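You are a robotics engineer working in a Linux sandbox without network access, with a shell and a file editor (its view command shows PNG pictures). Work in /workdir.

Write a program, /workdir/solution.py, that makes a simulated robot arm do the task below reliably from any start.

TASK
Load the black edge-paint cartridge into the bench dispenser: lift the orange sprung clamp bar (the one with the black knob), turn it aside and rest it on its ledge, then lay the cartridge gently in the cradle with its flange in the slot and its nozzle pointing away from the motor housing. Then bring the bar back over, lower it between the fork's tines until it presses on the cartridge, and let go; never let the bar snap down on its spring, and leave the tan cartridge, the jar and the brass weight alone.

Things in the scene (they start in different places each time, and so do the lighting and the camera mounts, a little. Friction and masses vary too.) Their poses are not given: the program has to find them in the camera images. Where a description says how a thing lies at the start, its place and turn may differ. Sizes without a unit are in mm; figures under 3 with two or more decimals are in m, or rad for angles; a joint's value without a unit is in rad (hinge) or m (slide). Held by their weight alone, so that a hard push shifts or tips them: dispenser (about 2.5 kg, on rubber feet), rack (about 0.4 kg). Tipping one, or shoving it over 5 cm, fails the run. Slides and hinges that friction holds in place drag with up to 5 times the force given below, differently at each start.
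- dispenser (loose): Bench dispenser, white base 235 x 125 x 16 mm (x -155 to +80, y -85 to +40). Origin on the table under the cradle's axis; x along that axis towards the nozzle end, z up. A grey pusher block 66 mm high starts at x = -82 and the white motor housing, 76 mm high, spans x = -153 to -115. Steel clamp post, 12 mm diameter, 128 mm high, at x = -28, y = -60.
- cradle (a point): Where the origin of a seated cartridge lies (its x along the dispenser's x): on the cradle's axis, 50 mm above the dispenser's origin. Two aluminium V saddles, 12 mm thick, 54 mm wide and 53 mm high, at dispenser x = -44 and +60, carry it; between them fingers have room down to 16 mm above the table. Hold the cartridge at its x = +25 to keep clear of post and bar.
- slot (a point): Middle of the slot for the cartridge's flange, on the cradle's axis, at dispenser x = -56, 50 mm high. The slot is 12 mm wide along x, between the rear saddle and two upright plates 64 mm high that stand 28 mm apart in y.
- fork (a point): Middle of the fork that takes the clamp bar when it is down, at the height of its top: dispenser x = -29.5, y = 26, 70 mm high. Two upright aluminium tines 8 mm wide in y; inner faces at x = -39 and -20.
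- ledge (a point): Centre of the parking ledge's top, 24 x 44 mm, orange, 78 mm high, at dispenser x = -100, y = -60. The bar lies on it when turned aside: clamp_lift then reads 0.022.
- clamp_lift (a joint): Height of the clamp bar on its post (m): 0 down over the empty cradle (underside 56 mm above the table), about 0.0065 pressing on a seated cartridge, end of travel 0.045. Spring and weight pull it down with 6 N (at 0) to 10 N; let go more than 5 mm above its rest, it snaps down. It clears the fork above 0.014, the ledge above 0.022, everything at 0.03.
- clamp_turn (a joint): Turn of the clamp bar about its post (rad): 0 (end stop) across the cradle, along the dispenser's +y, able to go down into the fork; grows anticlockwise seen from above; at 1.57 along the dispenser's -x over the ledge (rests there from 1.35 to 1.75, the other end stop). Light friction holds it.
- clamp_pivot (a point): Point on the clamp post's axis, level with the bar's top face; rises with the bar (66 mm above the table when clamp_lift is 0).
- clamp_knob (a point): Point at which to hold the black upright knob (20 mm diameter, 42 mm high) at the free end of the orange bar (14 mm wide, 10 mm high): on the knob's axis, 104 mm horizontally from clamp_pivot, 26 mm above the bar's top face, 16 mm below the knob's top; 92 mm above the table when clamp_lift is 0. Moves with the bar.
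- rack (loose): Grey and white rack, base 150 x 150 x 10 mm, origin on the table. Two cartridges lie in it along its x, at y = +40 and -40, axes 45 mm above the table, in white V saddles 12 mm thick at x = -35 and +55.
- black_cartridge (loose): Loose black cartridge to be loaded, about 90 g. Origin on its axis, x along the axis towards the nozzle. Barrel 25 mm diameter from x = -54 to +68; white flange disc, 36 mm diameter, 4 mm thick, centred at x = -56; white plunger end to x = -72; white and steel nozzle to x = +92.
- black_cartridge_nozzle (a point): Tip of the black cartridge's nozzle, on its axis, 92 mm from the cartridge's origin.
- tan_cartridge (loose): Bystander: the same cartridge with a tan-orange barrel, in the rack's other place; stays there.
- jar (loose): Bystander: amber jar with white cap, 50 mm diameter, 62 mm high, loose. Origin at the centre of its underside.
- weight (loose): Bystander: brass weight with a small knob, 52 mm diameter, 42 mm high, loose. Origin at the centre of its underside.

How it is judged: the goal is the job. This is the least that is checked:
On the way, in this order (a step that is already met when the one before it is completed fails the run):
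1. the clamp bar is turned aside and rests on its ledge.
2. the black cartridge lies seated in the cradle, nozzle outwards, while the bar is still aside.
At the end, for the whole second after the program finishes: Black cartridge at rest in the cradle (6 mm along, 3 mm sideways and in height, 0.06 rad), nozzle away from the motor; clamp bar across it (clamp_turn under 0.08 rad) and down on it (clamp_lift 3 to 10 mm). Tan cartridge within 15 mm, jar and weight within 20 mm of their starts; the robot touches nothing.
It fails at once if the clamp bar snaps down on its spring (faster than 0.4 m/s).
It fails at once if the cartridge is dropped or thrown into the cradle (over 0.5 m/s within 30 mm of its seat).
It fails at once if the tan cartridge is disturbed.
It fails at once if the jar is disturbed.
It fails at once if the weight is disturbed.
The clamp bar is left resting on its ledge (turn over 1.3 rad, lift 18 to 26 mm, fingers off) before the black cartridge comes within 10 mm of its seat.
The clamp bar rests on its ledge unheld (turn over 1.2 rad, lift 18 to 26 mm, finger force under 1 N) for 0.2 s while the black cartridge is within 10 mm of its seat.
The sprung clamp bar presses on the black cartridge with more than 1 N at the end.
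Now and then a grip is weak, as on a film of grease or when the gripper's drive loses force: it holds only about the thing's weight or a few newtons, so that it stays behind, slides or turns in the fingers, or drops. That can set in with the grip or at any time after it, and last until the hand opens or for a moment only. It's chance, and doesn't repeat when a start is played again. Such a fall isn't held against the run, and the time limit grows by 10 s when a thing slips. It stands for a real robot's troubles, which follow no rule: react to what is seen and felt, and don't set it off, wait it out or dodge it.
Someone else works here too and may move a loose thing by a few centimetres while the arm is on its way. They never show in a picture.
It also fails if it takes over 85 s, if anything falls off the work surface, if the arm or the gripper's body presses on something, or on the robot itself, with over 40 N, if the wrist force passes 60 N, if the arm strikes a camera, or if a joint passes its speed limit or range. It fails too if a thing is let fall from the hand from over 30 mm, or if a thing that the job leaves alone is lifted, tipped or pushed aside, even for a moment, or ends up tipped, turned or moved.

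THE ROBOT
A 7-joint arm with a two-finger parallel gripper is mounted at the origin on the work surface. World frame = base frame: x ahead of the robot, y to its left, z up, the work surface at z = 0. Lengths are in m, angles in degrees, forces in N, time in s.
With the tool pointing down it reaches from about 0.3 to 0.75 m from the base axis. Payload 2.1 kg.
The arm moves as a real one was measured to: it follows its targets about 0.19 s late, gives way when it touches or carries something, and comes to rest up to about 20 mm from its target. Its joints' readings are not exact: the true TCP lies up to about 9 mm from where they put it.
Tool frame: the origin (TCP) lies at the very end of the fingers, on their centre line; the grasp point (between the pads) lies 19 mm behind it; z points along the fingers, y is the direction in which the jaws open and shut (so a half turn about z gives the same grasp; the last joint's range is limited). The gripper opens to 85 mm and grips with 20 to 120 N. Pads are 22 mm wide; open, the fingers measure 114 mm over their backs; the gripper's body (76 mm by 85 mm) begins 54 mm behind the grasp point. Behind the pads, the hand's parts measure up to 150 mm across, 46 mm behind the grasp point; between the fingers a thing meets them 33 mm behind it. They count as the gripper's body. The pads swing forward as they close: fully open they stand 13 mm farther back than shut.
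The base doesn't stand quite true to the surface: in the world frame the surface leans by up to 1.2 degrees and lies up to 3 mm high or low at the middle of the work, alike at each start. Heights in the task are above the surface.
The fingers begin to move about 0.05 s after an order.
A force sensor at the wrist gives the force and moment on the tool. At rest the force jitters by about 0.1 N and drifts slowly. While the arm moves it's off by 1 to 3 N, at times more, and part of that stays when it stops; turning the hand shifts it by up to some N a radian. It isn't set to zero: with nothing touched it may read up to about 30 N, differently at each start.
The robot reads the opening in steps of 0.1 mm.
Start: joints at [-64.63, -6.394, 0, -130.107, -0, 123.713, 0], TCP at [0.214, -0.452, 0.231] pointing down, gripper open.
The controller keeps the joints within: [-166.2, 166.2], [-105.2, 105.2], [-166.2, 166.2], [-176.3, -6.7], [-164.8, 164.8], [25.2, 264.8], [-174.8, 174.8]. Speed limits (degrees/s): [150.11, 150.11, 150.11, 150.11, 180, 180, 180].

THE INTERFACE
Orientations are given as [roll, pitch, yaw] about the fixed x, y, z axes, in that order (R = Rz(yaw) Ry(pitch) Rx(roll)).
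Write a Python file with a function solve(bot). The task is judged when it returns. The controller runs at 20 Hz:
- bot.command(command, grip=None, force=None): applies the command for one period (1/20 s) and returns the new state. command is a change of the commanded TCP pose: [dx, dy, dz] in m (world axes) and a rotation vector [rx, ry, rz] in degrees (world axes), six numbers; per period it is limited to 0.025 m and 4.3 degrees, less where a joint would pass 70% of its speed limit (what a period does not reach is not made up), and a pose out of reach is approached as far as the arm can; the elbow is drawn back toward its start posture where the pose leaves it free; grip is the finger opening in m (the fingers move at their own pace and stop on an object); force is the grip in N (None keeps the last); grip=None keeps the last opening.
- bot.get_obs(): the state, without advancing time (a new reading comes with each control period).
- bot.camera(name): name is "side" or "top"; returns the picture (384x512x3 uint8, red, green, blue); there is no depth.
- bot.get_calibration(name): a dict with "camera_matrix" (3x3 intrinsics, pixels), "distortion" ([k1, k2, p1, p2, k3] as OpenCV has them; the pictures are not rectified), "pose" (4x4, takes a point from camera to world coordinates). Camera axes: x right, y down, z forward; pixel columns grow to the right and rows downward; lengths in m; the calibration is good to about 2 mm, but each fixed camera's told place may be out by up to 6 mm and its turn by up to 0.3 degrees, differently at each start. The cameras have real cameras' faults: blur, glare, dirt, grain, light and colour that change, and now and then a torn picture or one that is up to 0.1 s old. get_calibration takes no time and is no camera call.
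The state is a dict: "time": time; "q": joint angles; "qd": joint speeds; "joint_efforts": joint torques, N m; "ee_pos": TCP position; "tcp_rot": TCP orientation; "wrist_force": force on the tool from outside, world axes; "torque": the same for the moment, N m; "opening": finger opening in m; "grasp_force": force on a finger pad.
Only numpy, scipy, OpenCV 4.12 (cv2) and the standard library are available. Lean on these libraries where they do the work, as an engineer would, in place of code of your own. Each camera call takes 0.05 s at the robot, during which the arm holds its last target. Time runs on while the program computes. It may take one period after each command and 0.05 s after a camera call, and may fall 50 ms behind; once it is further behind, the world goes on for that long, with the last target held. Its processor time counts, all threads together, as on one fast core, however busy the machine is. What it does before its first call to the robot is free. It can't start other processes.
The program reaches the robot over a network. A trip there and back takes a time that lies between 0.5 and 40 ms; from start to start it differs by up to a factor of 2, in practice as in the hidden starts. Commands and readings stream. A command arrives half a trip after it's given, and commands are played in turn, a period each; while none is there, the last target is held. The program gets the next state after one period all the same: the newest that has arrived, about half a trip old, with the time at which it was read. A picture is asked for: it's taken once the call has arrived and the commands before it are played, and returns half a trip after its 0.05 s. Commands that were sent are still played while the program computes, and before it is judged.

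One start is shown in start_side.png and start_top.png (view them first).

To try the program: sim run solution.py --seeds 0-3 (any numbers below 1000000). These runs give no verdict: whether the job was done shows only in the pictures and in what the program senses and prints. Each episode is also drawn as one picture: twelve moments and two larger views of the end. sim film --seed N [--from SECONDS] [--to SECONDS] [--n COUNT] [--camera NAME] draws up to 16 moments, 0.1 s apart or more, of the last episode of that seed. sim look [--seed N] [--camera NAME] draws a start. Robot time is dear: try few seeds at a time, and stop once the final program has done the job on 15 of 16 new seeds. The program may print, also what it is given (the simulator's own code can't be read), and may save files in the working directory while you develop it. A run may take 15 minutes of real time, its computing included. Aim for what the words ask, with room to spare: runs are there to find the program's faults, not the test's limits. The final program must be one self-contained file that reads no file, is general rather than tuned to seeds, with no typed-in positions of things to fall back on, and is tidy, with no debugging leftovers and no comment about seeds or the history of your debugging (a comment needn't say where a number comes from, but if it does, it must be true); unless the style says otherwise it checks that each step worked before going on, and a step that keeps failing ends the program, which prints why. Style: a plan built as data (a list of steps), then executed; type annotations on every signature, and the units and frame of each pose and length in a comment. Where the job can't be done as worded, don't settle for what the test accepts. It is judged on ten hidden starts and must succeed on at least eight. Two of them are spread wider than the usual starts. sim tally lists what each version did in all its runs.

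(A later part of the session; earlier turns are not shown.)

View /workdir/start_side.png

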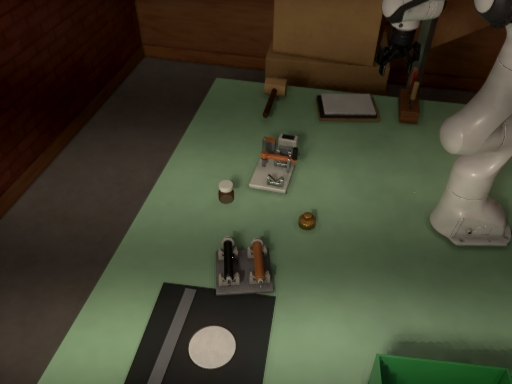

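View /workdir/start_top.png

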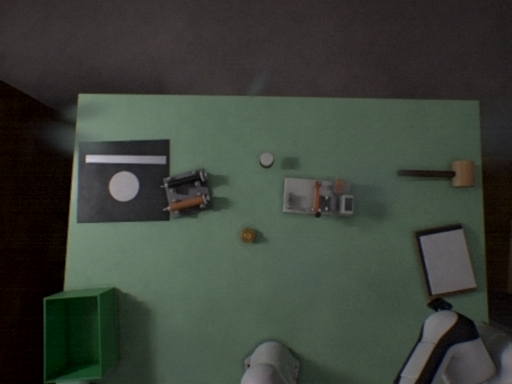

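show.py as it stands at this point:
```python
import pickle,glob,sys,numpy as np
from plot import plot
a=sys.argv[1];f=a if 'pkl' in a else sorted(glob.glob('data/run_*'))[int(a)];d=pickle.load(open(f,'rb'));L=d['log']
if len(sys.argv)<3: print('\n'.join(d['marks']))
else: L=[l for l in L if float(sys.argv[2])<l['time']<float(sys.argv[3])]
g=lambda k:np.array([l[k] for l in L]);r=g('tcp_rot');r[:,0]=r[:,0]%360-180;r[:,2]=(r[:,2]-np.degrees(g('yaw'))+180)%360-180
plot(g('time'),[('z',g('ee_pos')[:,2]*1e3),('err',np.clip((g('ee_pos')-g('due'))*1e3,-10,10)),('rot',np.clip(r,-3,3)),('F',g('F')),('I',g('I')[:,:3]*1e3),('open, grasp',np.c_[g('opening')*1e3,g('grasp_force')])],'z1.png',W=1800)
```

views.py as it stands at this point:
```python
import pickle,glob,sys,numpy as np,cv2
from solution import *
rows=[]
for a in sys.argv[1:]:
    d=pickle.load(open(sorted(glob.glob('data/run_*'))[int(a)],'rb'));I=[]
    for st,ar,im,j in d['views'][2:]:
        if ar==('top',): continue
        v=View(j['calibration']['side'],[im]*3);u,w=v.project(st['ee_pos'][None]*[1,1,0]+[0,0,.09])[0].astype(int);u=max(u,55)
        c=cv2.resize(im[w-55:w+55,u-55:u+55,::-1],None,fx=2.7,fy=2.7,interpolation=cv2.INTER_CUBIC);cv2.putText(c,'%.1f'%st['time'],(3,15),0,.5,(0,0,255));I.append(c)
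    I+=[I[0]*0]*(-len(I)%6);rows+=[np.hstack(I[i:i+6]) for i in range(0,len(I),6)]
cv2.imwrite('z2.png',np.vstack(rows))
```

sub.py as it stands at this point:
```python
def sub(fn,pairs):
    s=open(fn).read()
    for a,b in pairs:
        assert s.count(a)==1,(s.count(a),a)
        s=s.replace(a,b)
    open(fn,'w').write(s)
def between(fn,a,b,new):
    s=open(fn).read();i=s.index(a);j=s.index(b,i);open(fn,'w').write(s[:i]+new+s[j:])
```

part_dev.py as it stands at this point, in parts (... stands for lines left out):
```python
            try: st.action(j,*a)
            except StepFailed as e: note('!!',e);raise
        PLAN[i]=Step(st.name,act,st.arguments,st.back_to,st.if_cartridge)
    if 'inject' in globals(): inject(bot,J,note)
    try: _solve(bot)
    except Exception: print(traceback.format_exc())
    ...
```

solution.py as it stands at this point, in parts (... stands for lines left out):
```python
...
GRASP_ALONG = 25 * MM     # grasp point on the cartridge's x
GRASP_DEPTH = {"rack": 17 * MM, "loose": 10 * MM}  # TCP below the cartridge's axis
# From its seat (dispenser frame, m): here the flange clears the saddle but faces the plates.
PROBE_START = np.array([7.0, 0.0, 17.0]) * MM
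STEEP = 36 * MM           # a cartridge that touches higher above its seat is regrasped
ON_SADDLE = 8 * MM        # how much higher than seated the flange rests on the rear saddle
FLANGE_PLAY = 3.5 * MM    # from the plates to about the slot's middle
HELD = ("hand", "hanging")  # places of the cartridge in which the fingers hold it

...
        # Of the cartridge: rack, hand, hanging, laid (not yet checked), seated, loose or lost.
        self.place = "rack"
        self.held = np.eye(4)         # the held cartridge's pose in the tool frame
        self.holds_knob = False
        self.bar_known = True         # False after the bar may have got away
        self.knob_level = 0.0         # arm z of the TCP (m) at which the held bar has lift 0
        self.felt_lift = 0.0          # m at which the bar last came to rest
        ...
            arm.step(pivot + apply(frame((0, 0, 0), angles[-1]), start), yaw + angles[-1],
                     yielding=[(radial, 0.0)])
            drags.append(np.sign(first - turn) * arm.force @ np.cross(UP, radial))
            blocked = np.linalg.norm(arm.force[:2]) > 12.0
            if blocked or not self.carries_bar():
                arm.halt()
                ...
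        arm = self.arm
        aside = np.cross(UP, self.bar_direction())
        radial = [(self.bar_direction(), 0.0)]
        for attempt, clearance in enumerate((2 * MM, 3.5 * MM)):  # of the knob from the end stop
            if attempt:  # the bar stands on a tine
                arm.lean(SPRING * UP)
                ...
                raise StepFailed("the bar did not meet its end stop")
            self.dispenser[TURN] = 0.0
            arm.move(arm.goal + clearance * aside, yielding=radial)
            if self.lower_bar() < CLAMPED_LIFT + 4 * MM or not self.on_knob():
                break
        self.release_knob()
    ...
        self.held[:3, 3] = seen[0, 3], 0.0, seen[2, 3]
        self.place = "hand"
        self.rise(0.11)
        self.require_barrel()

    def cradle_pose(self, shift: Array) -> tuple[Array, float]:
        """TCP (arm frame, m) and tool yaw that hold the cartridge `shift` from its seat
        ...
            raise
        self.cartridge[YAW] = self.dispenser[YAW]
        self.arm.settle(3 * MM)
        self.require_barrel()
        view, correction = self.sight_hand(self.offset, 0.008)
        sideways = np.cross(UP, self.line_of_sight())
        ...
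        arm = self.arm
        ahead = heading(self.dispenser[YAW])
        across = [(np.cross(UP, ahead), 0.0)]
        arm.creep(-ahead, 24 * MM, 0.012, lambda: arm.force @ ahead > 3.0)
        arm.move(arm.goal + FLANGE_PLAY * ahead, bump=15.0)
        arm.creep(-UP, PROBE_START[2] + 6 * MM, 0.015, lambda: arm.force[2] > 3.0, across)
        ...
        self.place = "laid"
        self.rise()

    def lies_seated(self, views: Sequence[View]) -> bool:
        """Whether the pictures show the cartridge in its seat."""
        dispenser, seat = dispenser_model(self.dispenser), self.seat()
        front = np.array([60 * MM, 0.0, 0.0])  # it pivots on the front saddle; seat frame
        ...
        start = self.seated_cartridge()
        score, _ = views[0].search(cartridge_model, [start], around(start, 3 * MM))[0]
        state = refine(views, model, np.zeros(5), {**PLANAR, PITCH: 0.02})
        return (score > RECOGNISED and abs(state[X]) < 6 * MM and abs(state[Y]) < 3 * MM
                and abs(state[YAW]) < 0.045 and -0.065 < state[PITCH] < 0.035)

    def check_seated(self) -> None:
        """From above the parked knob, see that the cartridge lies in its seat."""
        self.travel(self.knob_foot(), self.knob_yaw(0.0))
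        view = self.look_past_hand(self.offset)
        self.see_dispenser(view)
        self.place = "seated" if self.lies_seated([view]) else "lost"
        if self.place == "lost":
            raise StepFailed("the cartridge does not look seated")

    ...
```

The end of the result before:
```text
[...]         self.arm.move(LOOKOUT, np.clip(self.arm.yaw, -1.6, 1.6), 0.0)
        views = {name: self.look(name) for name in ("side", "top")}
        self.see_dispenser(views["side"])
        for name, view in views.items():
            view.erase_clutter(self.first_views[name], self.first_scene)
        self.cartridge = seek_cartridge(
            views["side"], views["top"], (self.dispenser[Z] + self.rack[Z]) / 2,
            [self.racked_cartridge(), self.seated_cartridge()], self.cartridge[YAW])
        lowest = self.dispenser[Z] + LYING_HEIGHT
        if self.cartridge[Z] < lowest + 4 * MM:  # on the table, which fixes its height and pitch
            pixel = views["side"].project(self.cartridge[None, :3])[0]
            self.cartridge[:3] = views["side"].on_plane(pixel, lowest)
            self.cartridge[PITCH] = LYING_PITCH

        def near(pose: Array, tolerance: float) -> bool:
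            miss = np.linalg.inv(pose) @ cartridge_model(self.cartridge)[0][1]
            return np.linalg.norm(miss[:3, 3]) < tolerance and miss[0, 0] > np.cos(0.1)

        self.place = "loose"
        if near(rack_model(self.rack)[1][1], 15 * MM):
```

```bash
cd /workdir; wc -l part_*.py; grep -oE "^\s*(def|class) \w+" solution.py | sort | uniq -d; cat > tsc.py <<'E'
import pickle,glob,sys,numpy as np
from solution import *
for f in sorted(glob.glob('data/run_*'))[6:]:
    d=pickle.load(open(f,'rb'));T=[float(m.split()[0]) for m in d['marks'] if 'corr' in m];out=[]
    for st,ar,im,s in d['views']:
        if ar or not any(abs(st['time']-t)<.06 for t in T): continue
        j=Job.__new__(Job);j.__dict__.update(s);j.arm=Arm.__new__(Arm);j.arm.state=st;v=View(s['calibration']['side'],[im]*3)
        e=np.r_[st['ee_pos']+s['offset'],0];v.hide(j.around_hand(e[:3]));G=gripper(st['opening'])
        out.append(s['place'][0]+'%.2f'%v.search(lambda x:[(G,j.tool_pose(x[:3]))],[e],around(e,.04 if not s['offset_felt'] else .016 if s['place']!='hand' else .008))[0][0])
    print(out)
E
python3 tsc.py
```

```text
  242 part_arm.py
   50 part_dev.py
   57 part_head.py
  771 part_job.py
  406 part_vision.py
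 1526 total
        def model
    def __init__
['r0.80', 'r0.77', 'h0.82']
['r0.84', 'r0.91', 'h0.91']
['r0.87', 'r0.78', 'h0.68']
['r0.81', 'r0.83', 'l0.94', 'h0.90']
['r0.66', 'r0.80', 'h0.89']
['r0.83', 'r0.82', 'r0.84', 'h0.77']
['r0.67', 'r0.88', 'h0.73', 'h0.72', 'h0.72']
['r0.75', 'r0.82', 'h0.87', 'l0.77', 'h0.86']
['r0.67', 'r0.90', 'h0.61', 'l0.91', 'h0.60']
['r0.87', 'r0.82', 'h0.82', 'l0.91', 'h0.82']
```

```bash
cd /workdir; sim run solution.py --seeds 100-103; sim run solution.py --seeds 104-107
```

```text
seed 100: stopped at 85.00 s: out of time (85.0 s, 4.98 s of it while the program computed)
  peaks (forces smoothed over 0.04 s; joint_speed as a share of its limit): {'wrist_N': 9.91, 'joint_speed': 0.6}
  printed:
    39.3 s: 'check the cartridge' failed: the cartridge does not look seated
    62.7 s: 'check the cartridge' failed: the cartridge does not look seated
seed 101: ran (51.79 s, 2.3 s of it while the program computed)
  peaks (forces smoothed over 0.04 s; joint_speed as a share of its limit): {'wrist_N': 11.79, 'joint_speed': 0.6}
  printed:
    Done at 50.2 s: the cartridge is seated and the bar is on it (seen at 0.03 rad, felt at 5.6 mm).
seed 102: stopped at 85.00 s: out of time (85.0 s, 3.82 s of it while the program computed)
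  peaks (forces smoothed over 0.04 s; joint_speed as a share of its limit): {'wrist_N': 10.37, 'joint_speed': 0.52}; upsets: ['dispenser was moved 26 mm at 3.2 s']
  printed:
    48.3 s: 'lower the bar into the fork' failed: the bar did not meet its end stop
    66.4 s: 'check the clamp' failed: the bar is at 0.04 rad and 14 mm
    80.2 s: 'check the clamp' failed: the bar is at 0.04 rad and 14 mm
seed 103: ran (50.79 s, 2.59 s of it while the program computed)
  peaks (forces smoothed over 0.04 s; joint_speed as a share of its limit): {'wrist_N': 10.71, 'joint_speed': 0.37}; upsets: ['dispenser was moved 18 mm at 2.9 s']
  printed:
    Done at 49.2 s: the cartridge is seated and the bar is on it (seen at 0.05 rad, felt at 5.1 mm).
seed 100 drawn, picture: /workdir/pics/film_34_100.png
seed 101 drawn, picture: /workdir/pics/film_34_101.png
seed 102 drawn, picture: /workdir/pics/film_34_102.png
seed 103 drawn, picture: /workdir/pics/film_34_103.png
4 run
seed 104: ran (51.6 s, 2.52 s of it while the program computed)
  peaks (forces smoothed over 0.04 s; joint_speed as a share of its limit): {'wrist_N': 10.2, 'joint_speed': 0.58}
  printed:
    Done at 50.1 s: the cartridge is seated and the bar is on it (seen at 0.02 rad, felt at 6.3 mm).
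seed 105: ran (53.1 s, 2.45 s of it while the program computed)
  peaks (forces smoothed over 0.04 s; joint_speed as a share of its limit): {'wrist_N': 10.78, 'joint_speed': 0.57}; upsets: ['dispenser was moved 29 mm at 3.5 s']
  printed:
    Done at 51.5 s: the cartridge is seated and the bar is on it (seen at 0.03 rad, felt at 5.9 mm).
seed 106: ran (52.76 s, 2.4 s of it while the program computed)
  peaks (forces smoothed over 0.04 s; joint_speed as a share of its limit): {'wrist_N': 10.62, 'joint_speed': 0.57}
  printed:
    Done at 51.2 s: the cartridge is seated and the bar is on it (seen at 0.03 rad, felt at 5.9 mm).
seed 107: ran (51.39 s, 2.27 s of it while the program computed)
  peaks (forces smoothed over 0.04 s; joint_speed as a share of its limit): {'wrist_N': 11.04, 'joint_speed': 0.59}
  printed:
    Done at 49.9 s: the cartridge is seated and the bar is on it (seen at 0.05 rad, felt at 5.5 mm).
seed 104 drawn, picture: /workdir/pics/film_38_104.png
seed 105 drawn, picture: /workdir/pics/film_38_105.png
seed 106 drawn, picture: /workdir/pics/film_38_106.png
seed 107 drawn, picture: /workdir/pics/film_38_107.png
4 run
```

```bash
cd /workdir; sim run dev.py --seeds 100;  python3 show.py -1 | sed -n '/pick the/,$p' | head -48; sim run dev.py --seeds 102; python3 show.py -1 | sed -n '/pick the/,$p'; python3 views.py -2 -1
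```

View /workdir/z2.png

View /workdir/pics/film_34_102.png

```text
seed 100: stopped at 85.00 s: out of time (85.0 s, 4.9 s of it while the program computed)
  peaks (forces smoothed over 0.04 s; joint_speed as a share of its limit): {'wrist_N': 9.92, 'joint_speed': 0.6}
  printed:
    seat 0.71 [ -3.9  -3.5   0.    2.6 -12.1]
    38.7 s: 'check the cartridge' failed: the cartridge does not look seated
    seat 0.7 [ -1.4  -3.2   0.  -20.7  17.7]
    seat 0.71 [ -3.6  -3.5   0.   -0.1 -11.1]
    62.1 s: 'check the cartridge' failed: the cartridge does not look seated
    seat 0.68 [ -1.7  -3.1   0.  -16.8  10.7]
seed 100 drawn, picture: /workdir/pics/film_39_100.png
1 run
 16.6 >> pick the cartridge
 19.7  offset [ 1.3  3.9 -4.2] corr [-3.3  0.5 -1.6]
 19.7  cart [600.2 249.1  45.1] [74.  0.]
 22.9  creep True [320.4 -35.3  60.3] F [-0.4 -1.   3.9]
 22.9  felt -5.0
 25.3  closed 22.7 [315.8 -37.5  31.5] F [-0.1 -0.1 -0.6] 78.28811287879944
 27.0 >> carry the cartridge
 27.2 INJECT
 27.3 INJECT
 27.3 INJECT
 27.4 INJECT
 27.4 INJECT
 27.5 INJECT
 27.5 INJECT
 27.6 INJECT
 29.1  offset [ 1.3  3.9 -4.2] corr [-3.2  0.6 -1.6]
 31.1  TOUCHED
 31.1 !! the cartridge hangs steeply in the fingers
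 31.9 >> put the cartridge down
 36.1  creep True [219.7 255.4  88.4] F [-0.6 -0.8  9.1]
 38.1  creep False [269.9 258.6  19.6] F [-0.4  0.4  0.7]
 39.3  creep True [271.9 257.6   3.5] F [-2.2 -0.7 10.2]
 40.9 >> find the cartridge
 42.7 >> pick the cartridge
 45.8  offset [-1.7  3.5 -4.2] corr [-2.5 -0.2  0.3]
 45.8  cart [311.3 259.7   9.2] [78.6  2.5]
 49.1  creep True [280.9 254.6  25.9] F [-1.  -1.6  6.4]
 49.1  felt -0.4
 51.5  closed 22.4 [279.5 253.5   4.2] F [-0.3  0.  -1.2] 77.65757918357849
 53.4 >> carry the cartridge
 55.8  offset [-1.7  3.5 -4.2] corr [ 0.3  0.8 -1.1]
 58.1 >> lay the cartridge
 59.4  creep True [23.9 -0.9 57.8] F [ 1.   2.9 -0.3] cart-seat [-1.9 -0.9 17.3]
 61.0  creep True [27.1  0.  42.9] F [-1.4 -0.5  3.2] cart-seat [1.3 0.  2.4]
 62.2  creep True [27.4 -0.1 41.3] F [-4.6 -0.8 11. ] cart-seat [ 1.6 -0.1  0.8]
 63.5 >> check the cartridge
 65.8 >> grip the parked knob
 68.3  closed 18.3 [-132.7  -58.9   99.3] F [-0.3 -0.   1.5] 58.8927948474884
 68.3  offset [-1.1  4.2 -4.2] drag 0.0
 68.3 >> lift the parked bar
 69.1 >> turn the bar back
 71.8  offset [-0.1  4.1 -4.2] drag 1.0
 71.8 >> lower the bar into the fork
 72.6  creep True [-30.9  44.  113.2] F [ 0.5 -5.5 -8.8]
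 74.5  creep True [-32.3  44.4  83.2] F [-4.   0.3  1.8]
 74.5  lowered 5.9
 76.1 >> check the clamp
 76.3  bar [519.1 -35.8  -6.3] 79.8 turn 0.035 lift 6.4
seed 102: ran (52.89 s, 2.68 s of it while the program computed)
  peaks (forces smoothed over 0.04 s; joint_speed as a share of its limit): {'wrist_N': 10.37, 'joint_speed': 0.52}; upsets: ['dispenser was moved 26 mm at 3.2 s']
  printed:
    seat 0.72 [ -2.2  -0.9   0.    9.6 -26.5]
    Done at 51.2 s: the cartridge is seated and the bar is on it (seen at 0.03 rad, felt at 6.1 mm).
    data/run_1799217547.602.pkl
seed 102 drawn, picture: /workdir/pics/film_40_102.png
1 run
 17.1 >> pick the cartridge
 19.6  offset [ 0.2 11.7  8.8] corr [-5. -1.  0.]
 19.6  cart [517.9 236.3  55.5] [114.9   0. ]
 23.1  creep True [369.4 175.2  58.5] F [-2.  -0.6  5.1]
 23.1  felt -2.3
 25.8  closed 22.9 [367.8 174.6  29. ] F [-0.4 -0.1 -0.6] 78.05554032325745
 27.5 >> carry the cartridge
 29.8  offset [ 0.2 11.7  8.8] corr [-1.6  1.6 -2.9]
 32.2 >> lay the cartridge
 34.1  creep True [16.9 -0.1 49.9] F [-0.   3.2  0.3] cart-seat [-8.4 -0.1 17.1]
 35.8  creep True [20.1 -0.3 33.1] F [-1.4  0.5  4.3] cart-seat [-5.3 -0.3  0.3]
 36.9  creep True [20.2 -0.4 32.3] F [-2.9  0.4  8.5] cart-seat [-5.1 -0.4 -0.6]
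 38.3 >> check the cartridge
 40.4 >> grip the parked knob
 43.0  closed 18.3 [-132.4  -60.6   99.6] F [-1.3  0.7  1.2] 59.081887006759644
 43.0  offset [-0.9 11.9  8.8] drag 0.0
 43.0 >> lift the parked bar
 43.8 >> turn the bar back
 46.6  offset [-0.3 11.8  8.8] drag 1.5
 46.6 >> lower the bar into the fork
 47.5  creep True [-29.1  44.  113.2] F [-0.4 -5.5 -8.7]
 49.4  creep True [-29.6  44.1  83.7] F [-2.7  1.8 -0.3]
 49.4  lowered 6.1
 51.0 >> check the clamp
 51.2  bar [ 600.1 -139.4    6.9] 77.0 turn 0.030 lift 7.1
```

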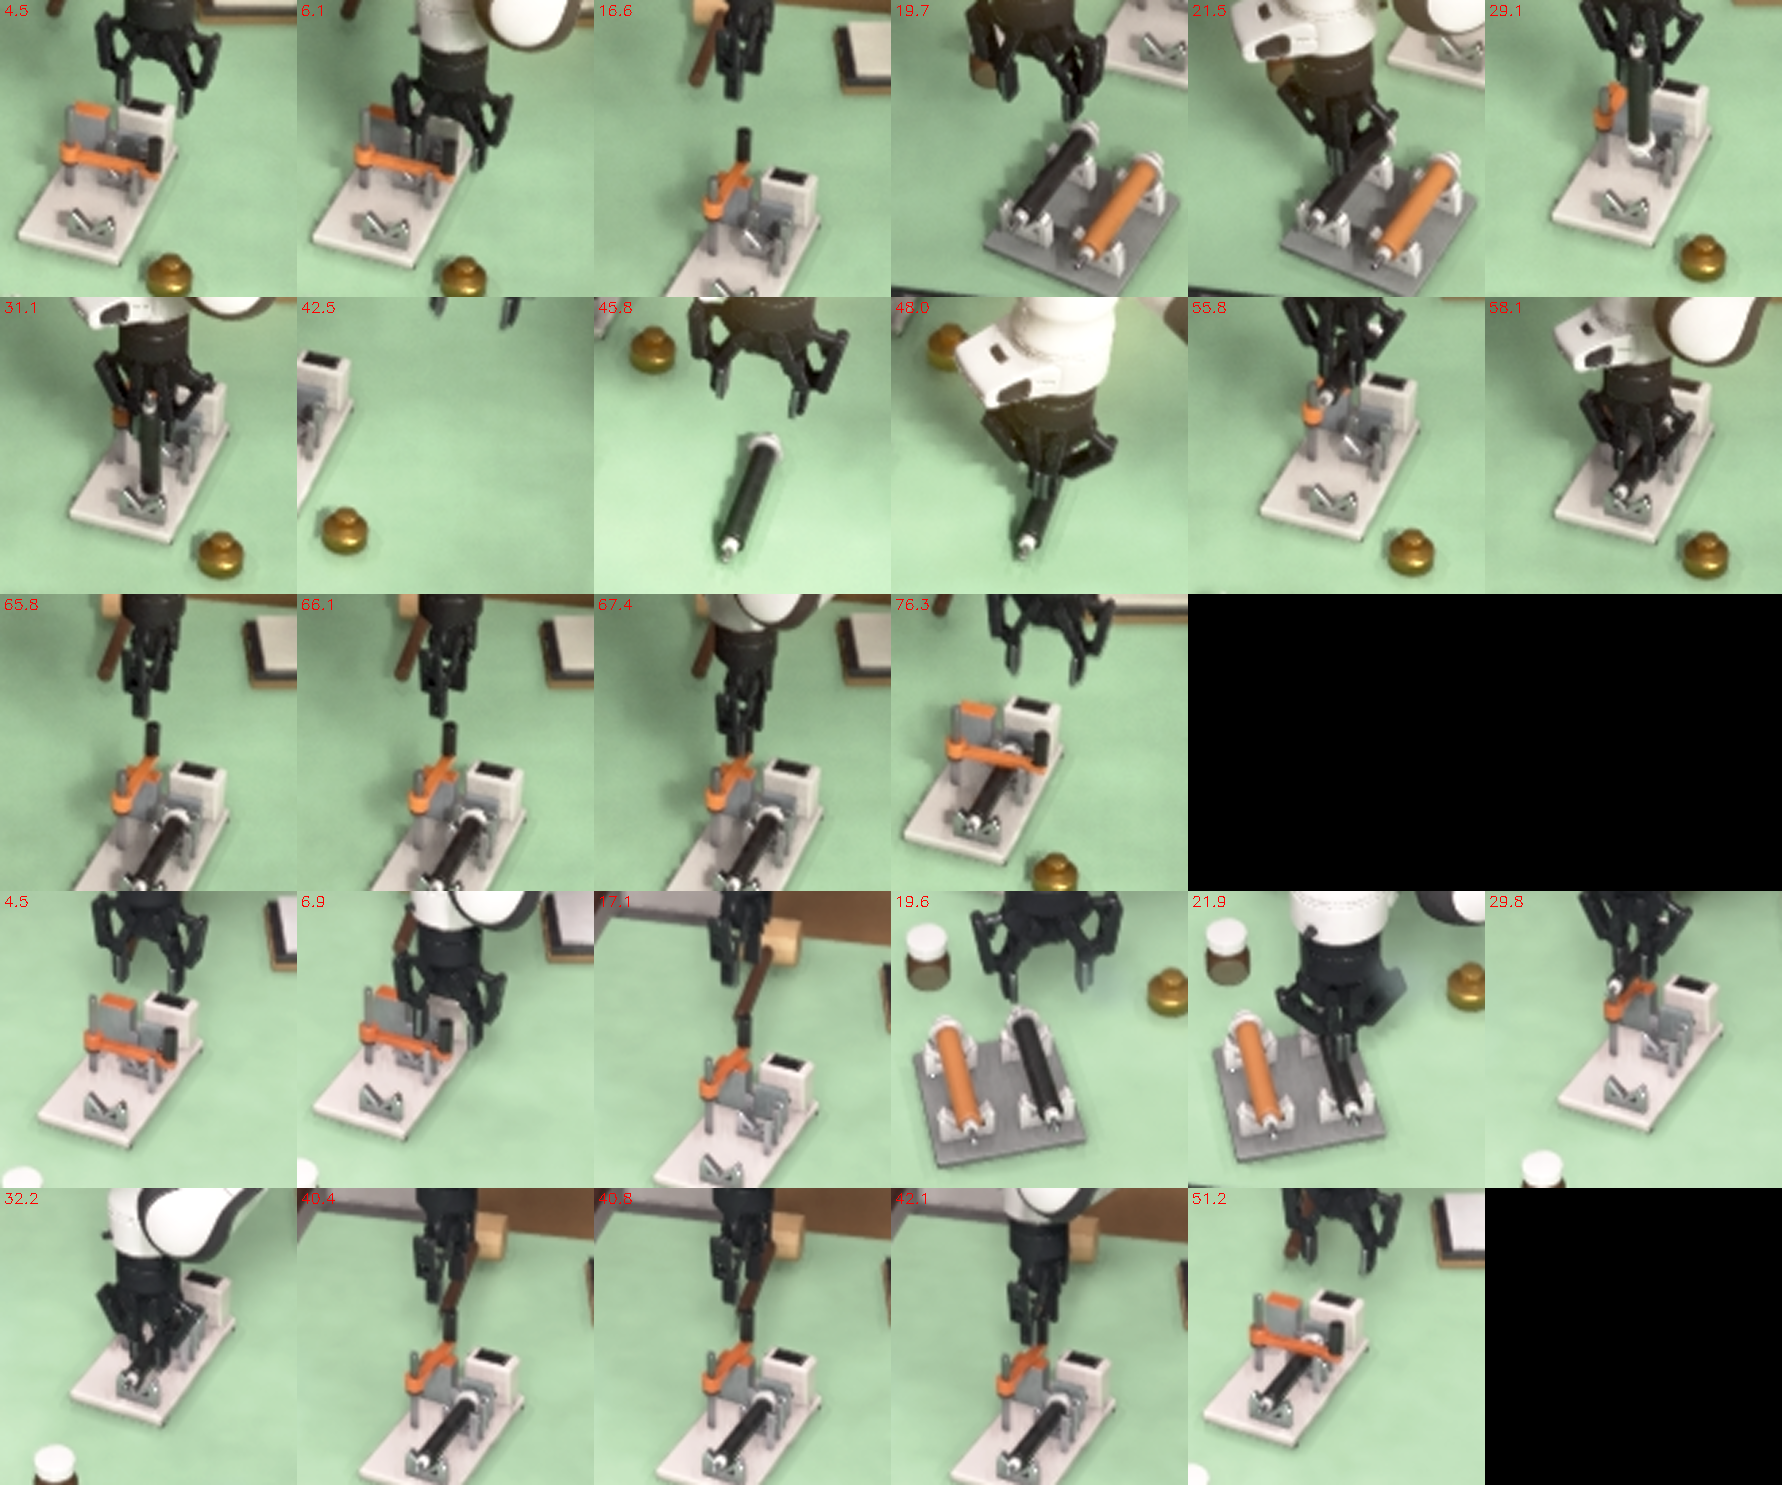

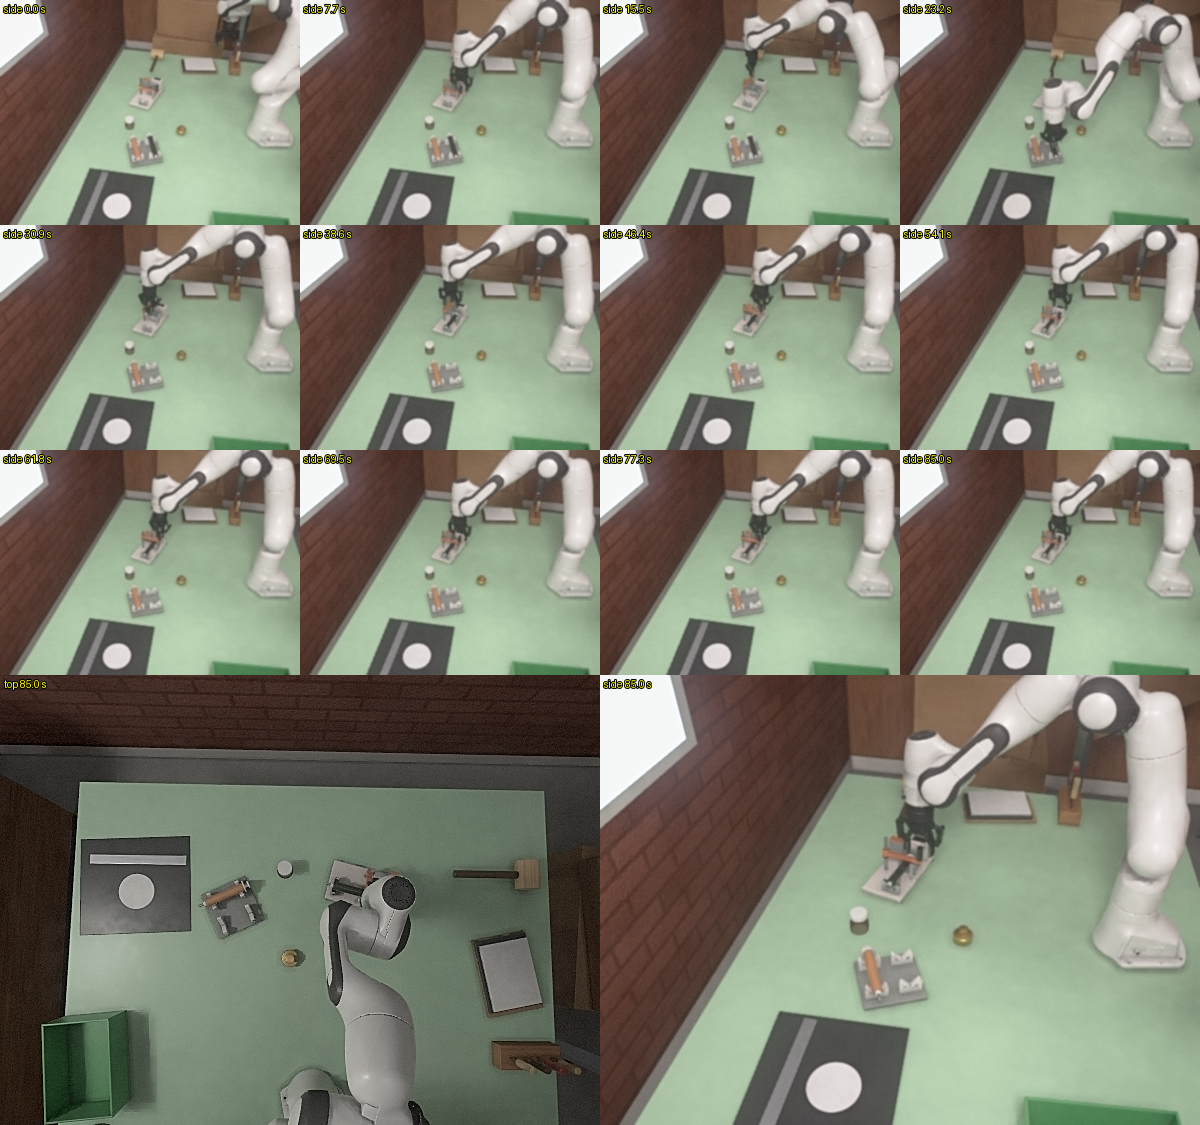

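```bash
cd /workdir; python3 -c "
import cv2,numpy as np
R=[]
for f in('34_102','40_102'):
  a=cv2.imread(f'pics/film_{f}.png');z=lambda c:cv2.resize(c,(560,560),interpolation=cv2.INTER_CUBIC)
  R.append(np.hstack([z(a[845:925,310:390]),z(a[815:915,850:950]),z(a[295:345,425:475])]))
cv2.imwrite('z2.png',np.vstack(R))"; sim tally | tail -5; python3 show.py -1 31 52
```

View /workdir/z2.png

View /workdir/z1.png

```text
version 12, inj.py: 1 runs, on seeds 11; peak wrist force 26 N, highest fall 44 mm, largest shift of a thing to be left alone 3 mm
version 13, inj.py: 1 runs, on seeds 10; peak wrist force 15 N, highest fall 2 mm, largest shift of a thing to be left alone 1 mm
version 14, inj.py: 1 runs, on seeds 6; peak wrist force 20 N, highest fall 0 mm, largest shift of a thing to be left alone 1 mm
version 15, solution.py as it stands: 8 runs, on seeds 100-107; peak wrist force 12 N, highest fall 0 mm, largest shift of a thing to be left alone 2 mm
version 16, dev.py: 2 runs, on seeds 100,102; peak wrist force 10 N, highest fall 0 mm, largest shift of a thing to be left alone 2 mm
```

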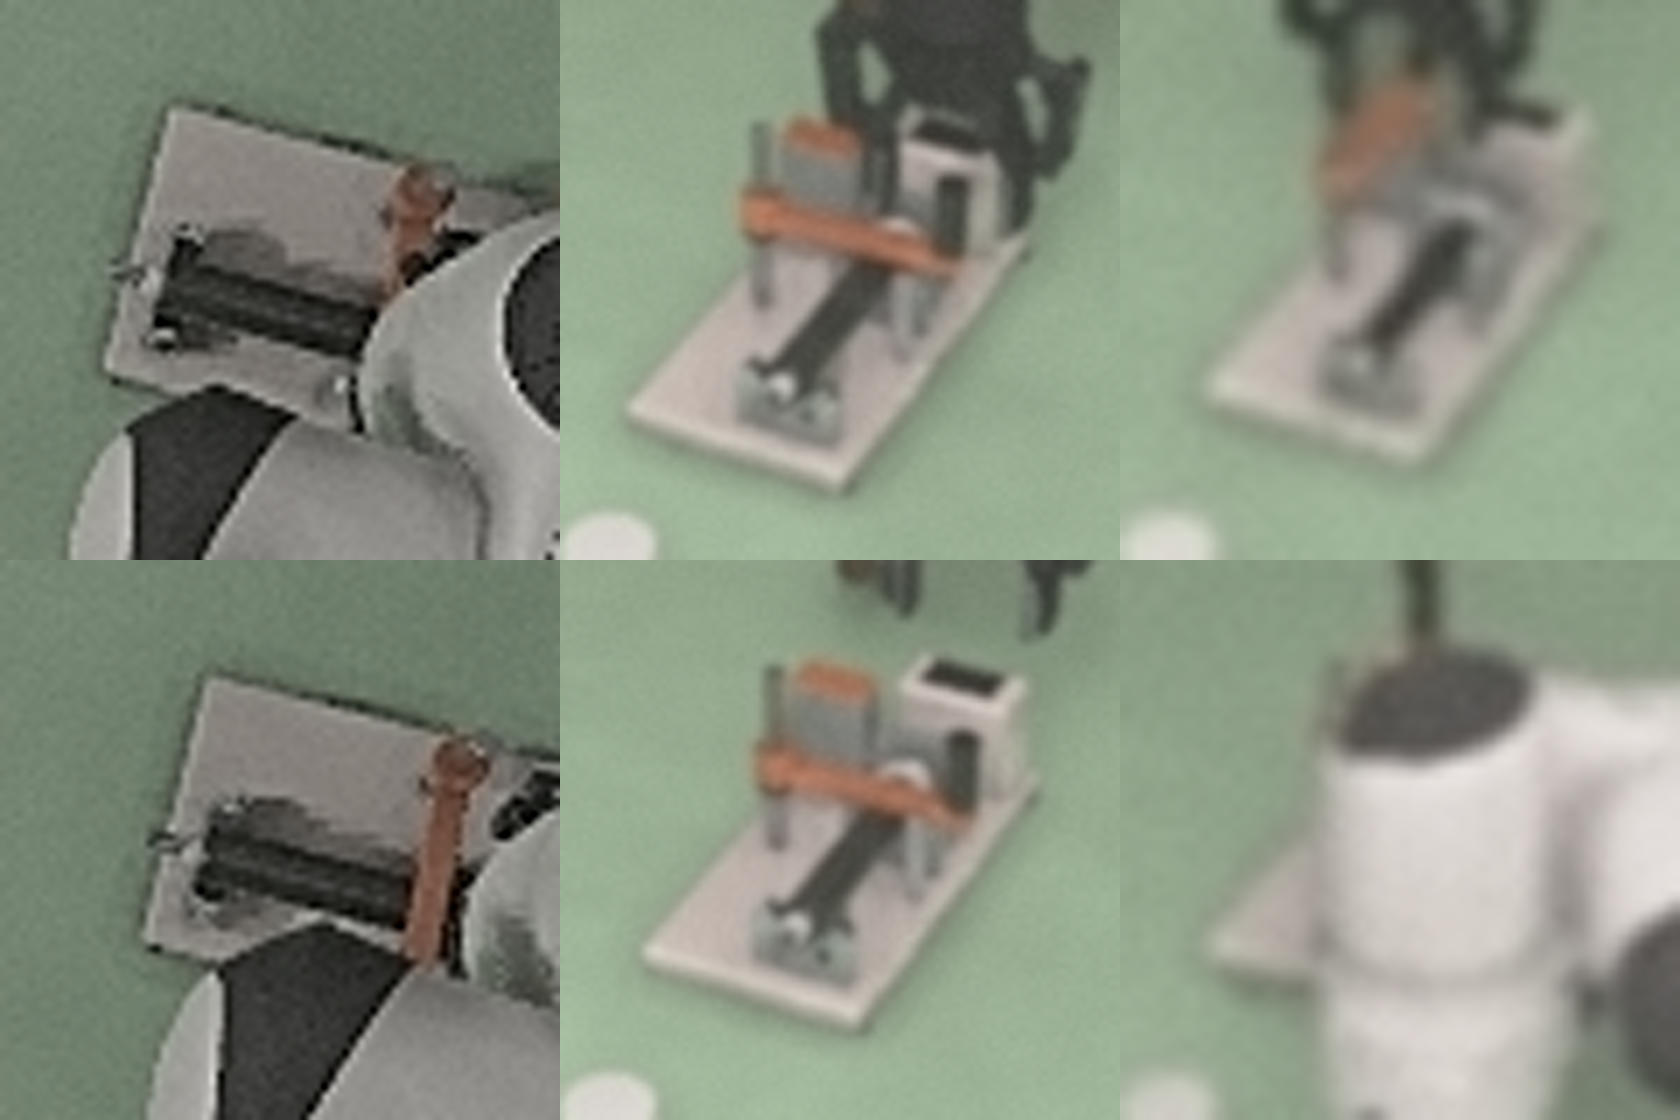

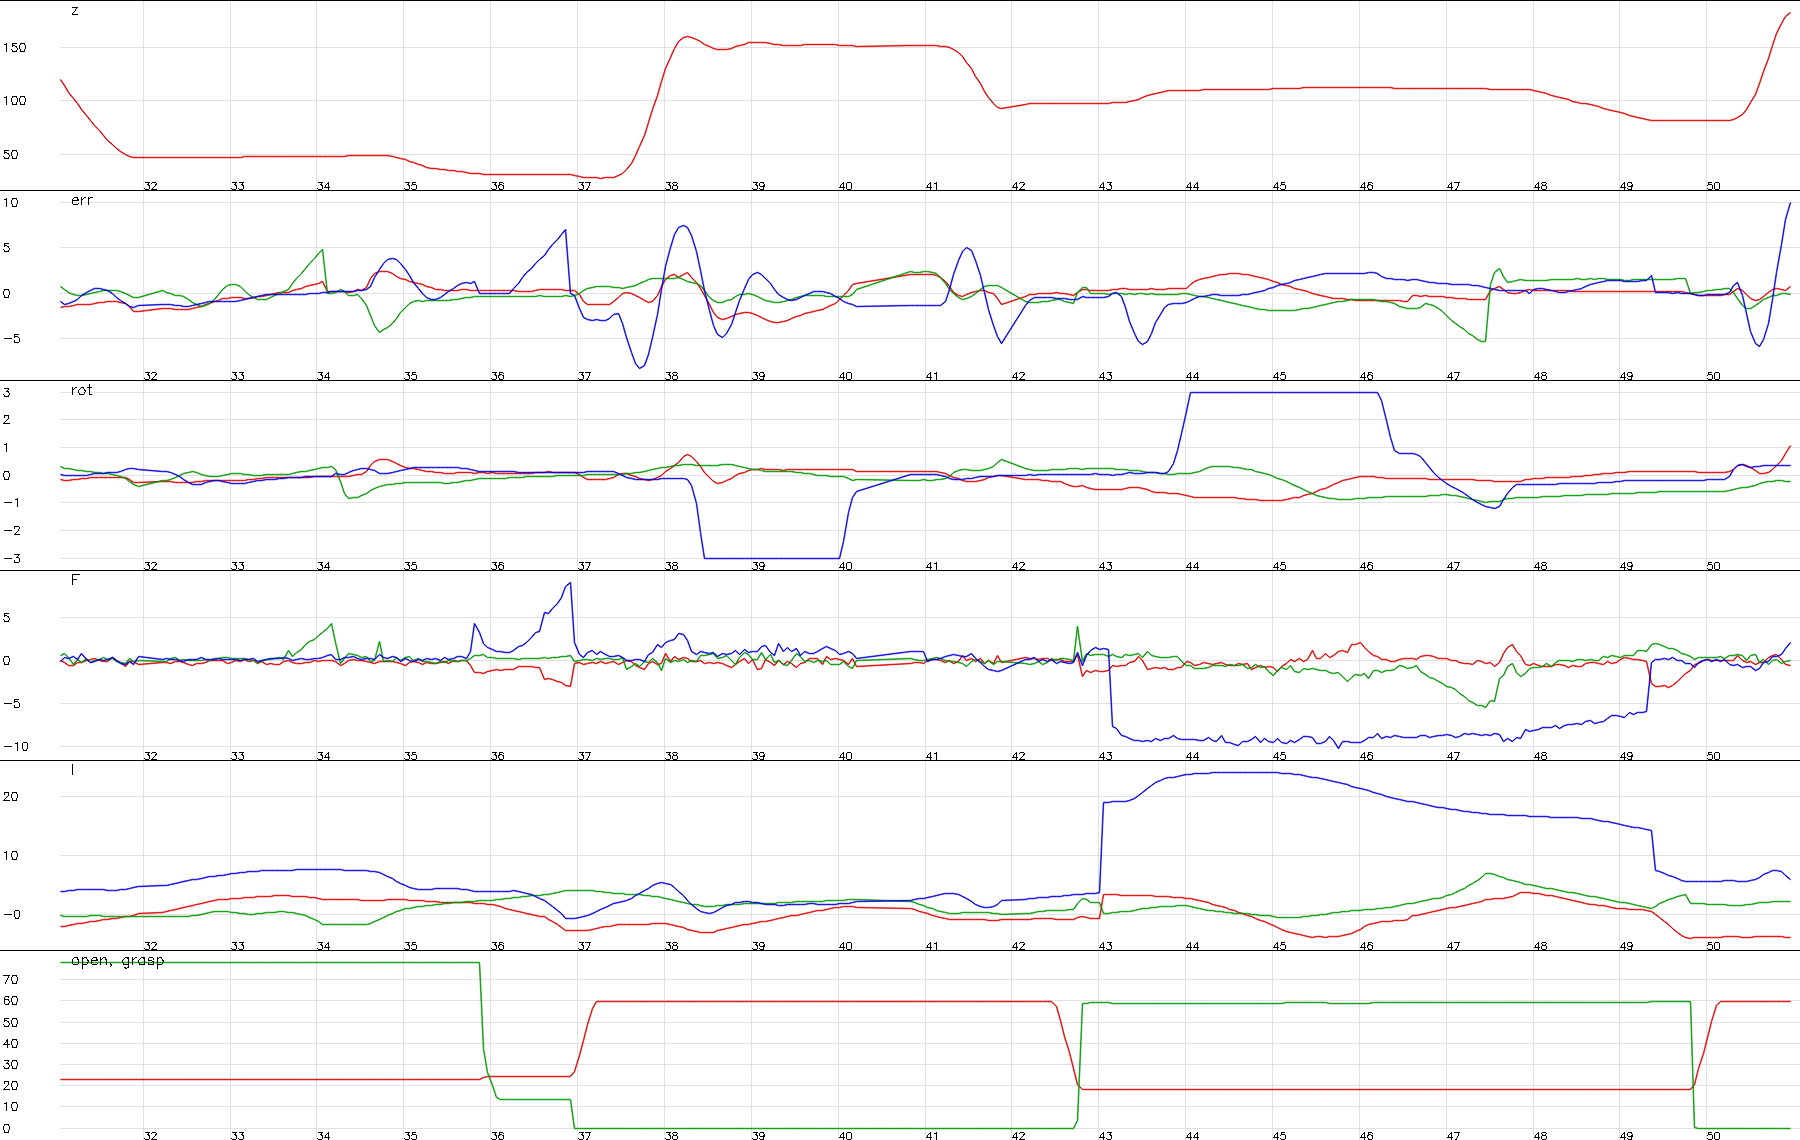

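```bash
cd /workdir; python3 - <<'E'
from sub import *
between('part_job.py',"        for attempt, clearance in","            if self.lower_bar() <",'''        # Only light pushes (N): with the spring pulling it up, the dispenser slides easily.
        for attempt, push in enumerate((2.0, 3.0)):
            if attempt:  # the bar stands on a tine
                arm.lean(SPRING * UP)
                arm.move(arm.goal + 8 * MM * UP, bump=20.0, yielding=radial)
            arm.creep(-aside, 14 * MM, 0.012, lambda: arm.force @ aside > self.drag + push, radial)
            self.dispenser[TURN] = 0.0
''')
between('part_job.py',"        arm.creep(-ahead, 24","        self.require_barrel()\n        # In a light",'''        met = arm.creep(-ahead, 24 * MM, 0.012, lambda: arm.force @ ahead > 3.0)
        arm.move(arm.goal + FLANGE_PLAY * ahead, bump=15.0)
        arm.creep(-UP, PROBE_START[2] + 6 * MM, 0.015, lambda: arm.force[2] > 3.0, across)
        miss = arm.position - self.cradle_pose(np.zeros(3))[0]
        self.felt_seated = met and abs(miss @ ahead) < 8 * MM and abs(miss[2]) < ON_SADDLE / 2
''')
between('part_job.py',"        return (score > RECOGNISED and","    def check_seated",'''        low, high = slack * SEATED_BOUNDS
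        return bool(score > RECOGNISED and np.all((low <= state) & (state <= high)))

''')
sub('part_job.py',[
("np.linalg.norm(arm.force[:2]) > 12.0","np.linalg.norm(arm.force[:2]) > 8.0"),
("PROBE_START = np.array([7.0,","PROBE_START = np.array([6.0,"),
("HELD = (","# How far a seated cartridge may seem off its seat: x, y, z (m), yaw, pitch (rad), seat frame.\nSEATED_BOUNDS = np.array([[-8 * MM, -6 * MM, 0, -0.05, -0.065], [5 * MM, 6 * MM, 0, 0.05, 0.035]])\nHELD = ("),
("def lies_seated(self, views: Sequence[View]) -> bool:\n        \"\"\"Whether the pictures show the cartridge in its seat.","def lies_seated(self, views: Sequence[View], slack: float = 1.0) -> bool:\n        \"\"\"Whether the pictures show the cartridge in its seat; `slack` scales the bounds."),
("""        self.place = "seated" if self.lies_seated([view]) else "lost"
""","""        # Touch is finer than the picture: if it felt right, only a gross fault counts.
        seated = self.lies_seated([view], 1.7 if self.felt_seated else 1.0)
        self.place = "seated" if seated else "lost"
"""),
("        self.holds_knob = False\n        self.bar_known","        self.felt_seated = False      # whether the flange met the plates and sank into the slot\n        self.holds_knob = False\n        self.bar_known"),
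])
sub('part_dev.py',[("    if 'inject' in globals()","""    def late(s,r,a):
        if s.state['time']>83 and not L.get('late'): L['late']=1;pickle.dump(L,open(f'data/run_{time.time():.3f}.pkl','wb'))
    wrapm(Arm,'send',late)
    if 'inject' in globals()""")])
E
cat > build.sh <<'E'
cat part_head.py part_vision.py part_arm.py part_job.py > solution.py; cat solution.py part_dev.py | sed 's/^        low, high = slack/        print("seat", round(score, 2), state \/ MM, slack)\n&/' > dev.py
E
sh build.sh;awk 'length>100{print FNR": "length}' solution.py; sim run dev.py --seeds 102; python3 show.py -1 | tail -8;  python3 show.py -1 42 52; cp z1.png z3.png
cat dev.py - > inj.py <<'E'
def inject(bot,J,note):
    globals()['FLANGE_PLAY']=.012
    f=Job.check_seated
    def g(s):
        globals()['FLANGE_PLAY']=.0035;f(s)
    i=[s.name for s in PLAN].index('check the cartridge');s=PLAN[i];PLAN[i]=Step(s.name,g,(),s.back_to,s.if_cartridge)
E
sim run inj.py --seeds 100; python3 show.py -1 | sed -n '/carry the/,$p'
```

View /workdir/z3.png

```text
seed 102: ran (52.27 s, 2.66 s of it while the program computed)
  peaks (forces smoothed over 0.04 s; joint_speed as a share of its limit): {'wrist_N': 9.99, 'joint_speed': 0.52}; upsets: ['dispenser was moved 26 mm at 3.3 s']
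  printed:
    seat 0.72 [ -1.5  -0.9   0.    8.3 -22.1] 1.7
    Done at 50.5 s: the cartridge is seated and the bar is on it (seen at -0.01 rad, felt at 6.2 mm).
    data/run_1799217709.191.pkl
seed 102 drawn, picture: /workdir/pics/film_41_102.png
1 run
 43.6 >> turn the bar back
 46.4  offset [-0.3 11.7  8.8] drag 1.8
 46.4 >> lower the bar into the fork
 47.1  creep True [-31.7  43.9 113.6] F [ 0.1 -4.  -9. ]
 48.7  creep True [-31.6  43.8  83.7] F [-3.5 -0.8 -0.5]
 48.7  lowered 6.2
 50.3 >> check the clamp
 50.5  bar [ 600.1 -139.5    6.9] 77.0 turn -0.006 lift 8.7
seed 100: ran (74.13 s, 3.77 s of it while the program computed)
  peaks (forces smoothed over 0.04 s; joint_speed as a share of its limit): {'wrist_N': 9.98, 'joint_speed': 0.6}
  printed:
    seat 0.7 [ 3.1 -3.8  0.  10.7 40.4] 1.0
    39.3 s: 'check the cartridge' failed: the cartridge does not look seated
    seat 0.72 [-3.7 -3.4  0.   1.  -9.3] 1.7
    Done at 72.4 s: the cartridge is seated and the bar is on it (seen at 0.04 rad, felt at 6.4 mm).
    data/run_1799217797.558.pkl
seed 100 drawn, picture: /workdir/pics/film_42_100.png
1 run
 26.8 >> carry the cartridge
 29.0  offset [  4.8  -3.1 -13.8] corr [-2.4  0.6 -1.4]
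 31.3 >> lay the cartridge
 33.0  creep True [18.9 -0.2 50.1] F [1.4 3.3 0.2] cart-seat [-6.1 -0.2 17.5]
 34.5  creep True [30.8  1.1 39.2] F [-0.7 -0.2  3.2] cart-seat [5.8 1.1 6.6]
 35.8  creep True [31.4  0.3 35. ] F [-2.2  0.3  8.5] cart-seat [6.3 0.3 2.4]
 39.5 >> find the cartridge
 41.2 >> pick the cartridge
 44.2  offset [  2.6  -3.4 -13.8] corr [0.6 0.  0.1]
 44.2  cart [511.7 -63.8  41.5] [424.8   4.1]
 47.1  creep True [36.9 -0.6 65.2] F [-0.2  0.1  2.3]
 47.1  felt -3.2
 49.5  closed 22.4 [31.7 -0.7 42.9] F [-1.9  0.9  2.2] 78.32481622695923
 51.0 >> carry the cartridge
 51.9  offset [  2.6  -3.4 -13.8] corr [ 3.1  0.8 -0.5]
 54.1 >> lay the cartridge
 55.5  creep True [21.5 -0.3 57.4] F [1.2 3.4 0.1] cart-seat [-4.4 -0.3 17.3]
 57.5  creep True [24.8 -2.1 39.8] F [0.7 0.1 4.1] cart-seat [-1.1 -2.1 -0.3]
 58.5  creep True [25.  -2.2 39.2] F [-1.8 -0.2  8.5] cart-seat [-1.  -2.2 -0.9]
 61.9 >> grip the parked knob
 64.5  closed 18.3 [-131.6  -60.4   99.6] F [-0.1  0.2  1.2] 59.24298048019409
 64.5  offset [  5.5  -3.4 -13.8] drag 0.0
 64.5 >> lift the parked bar
 65.3 >> turn the bar back
 68.1  offset [  4.2  -2.9 -13.8] drag 0.0
 68.1 >> lower the bar into the fork
 69.0  creep True [-29.3  43.9 112.2] F [-0.7 -2.1 -9.1]
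 70.6  creep True [-29.6  43.9  83.9] F [-4.5  0.8  1.9]
 70.6  lowered 6.4
 72.2 >> check the clamp
 72.4  bar [507.6 -73.2 -16.5] 65.6 turn 0.039 lift 5.9
```

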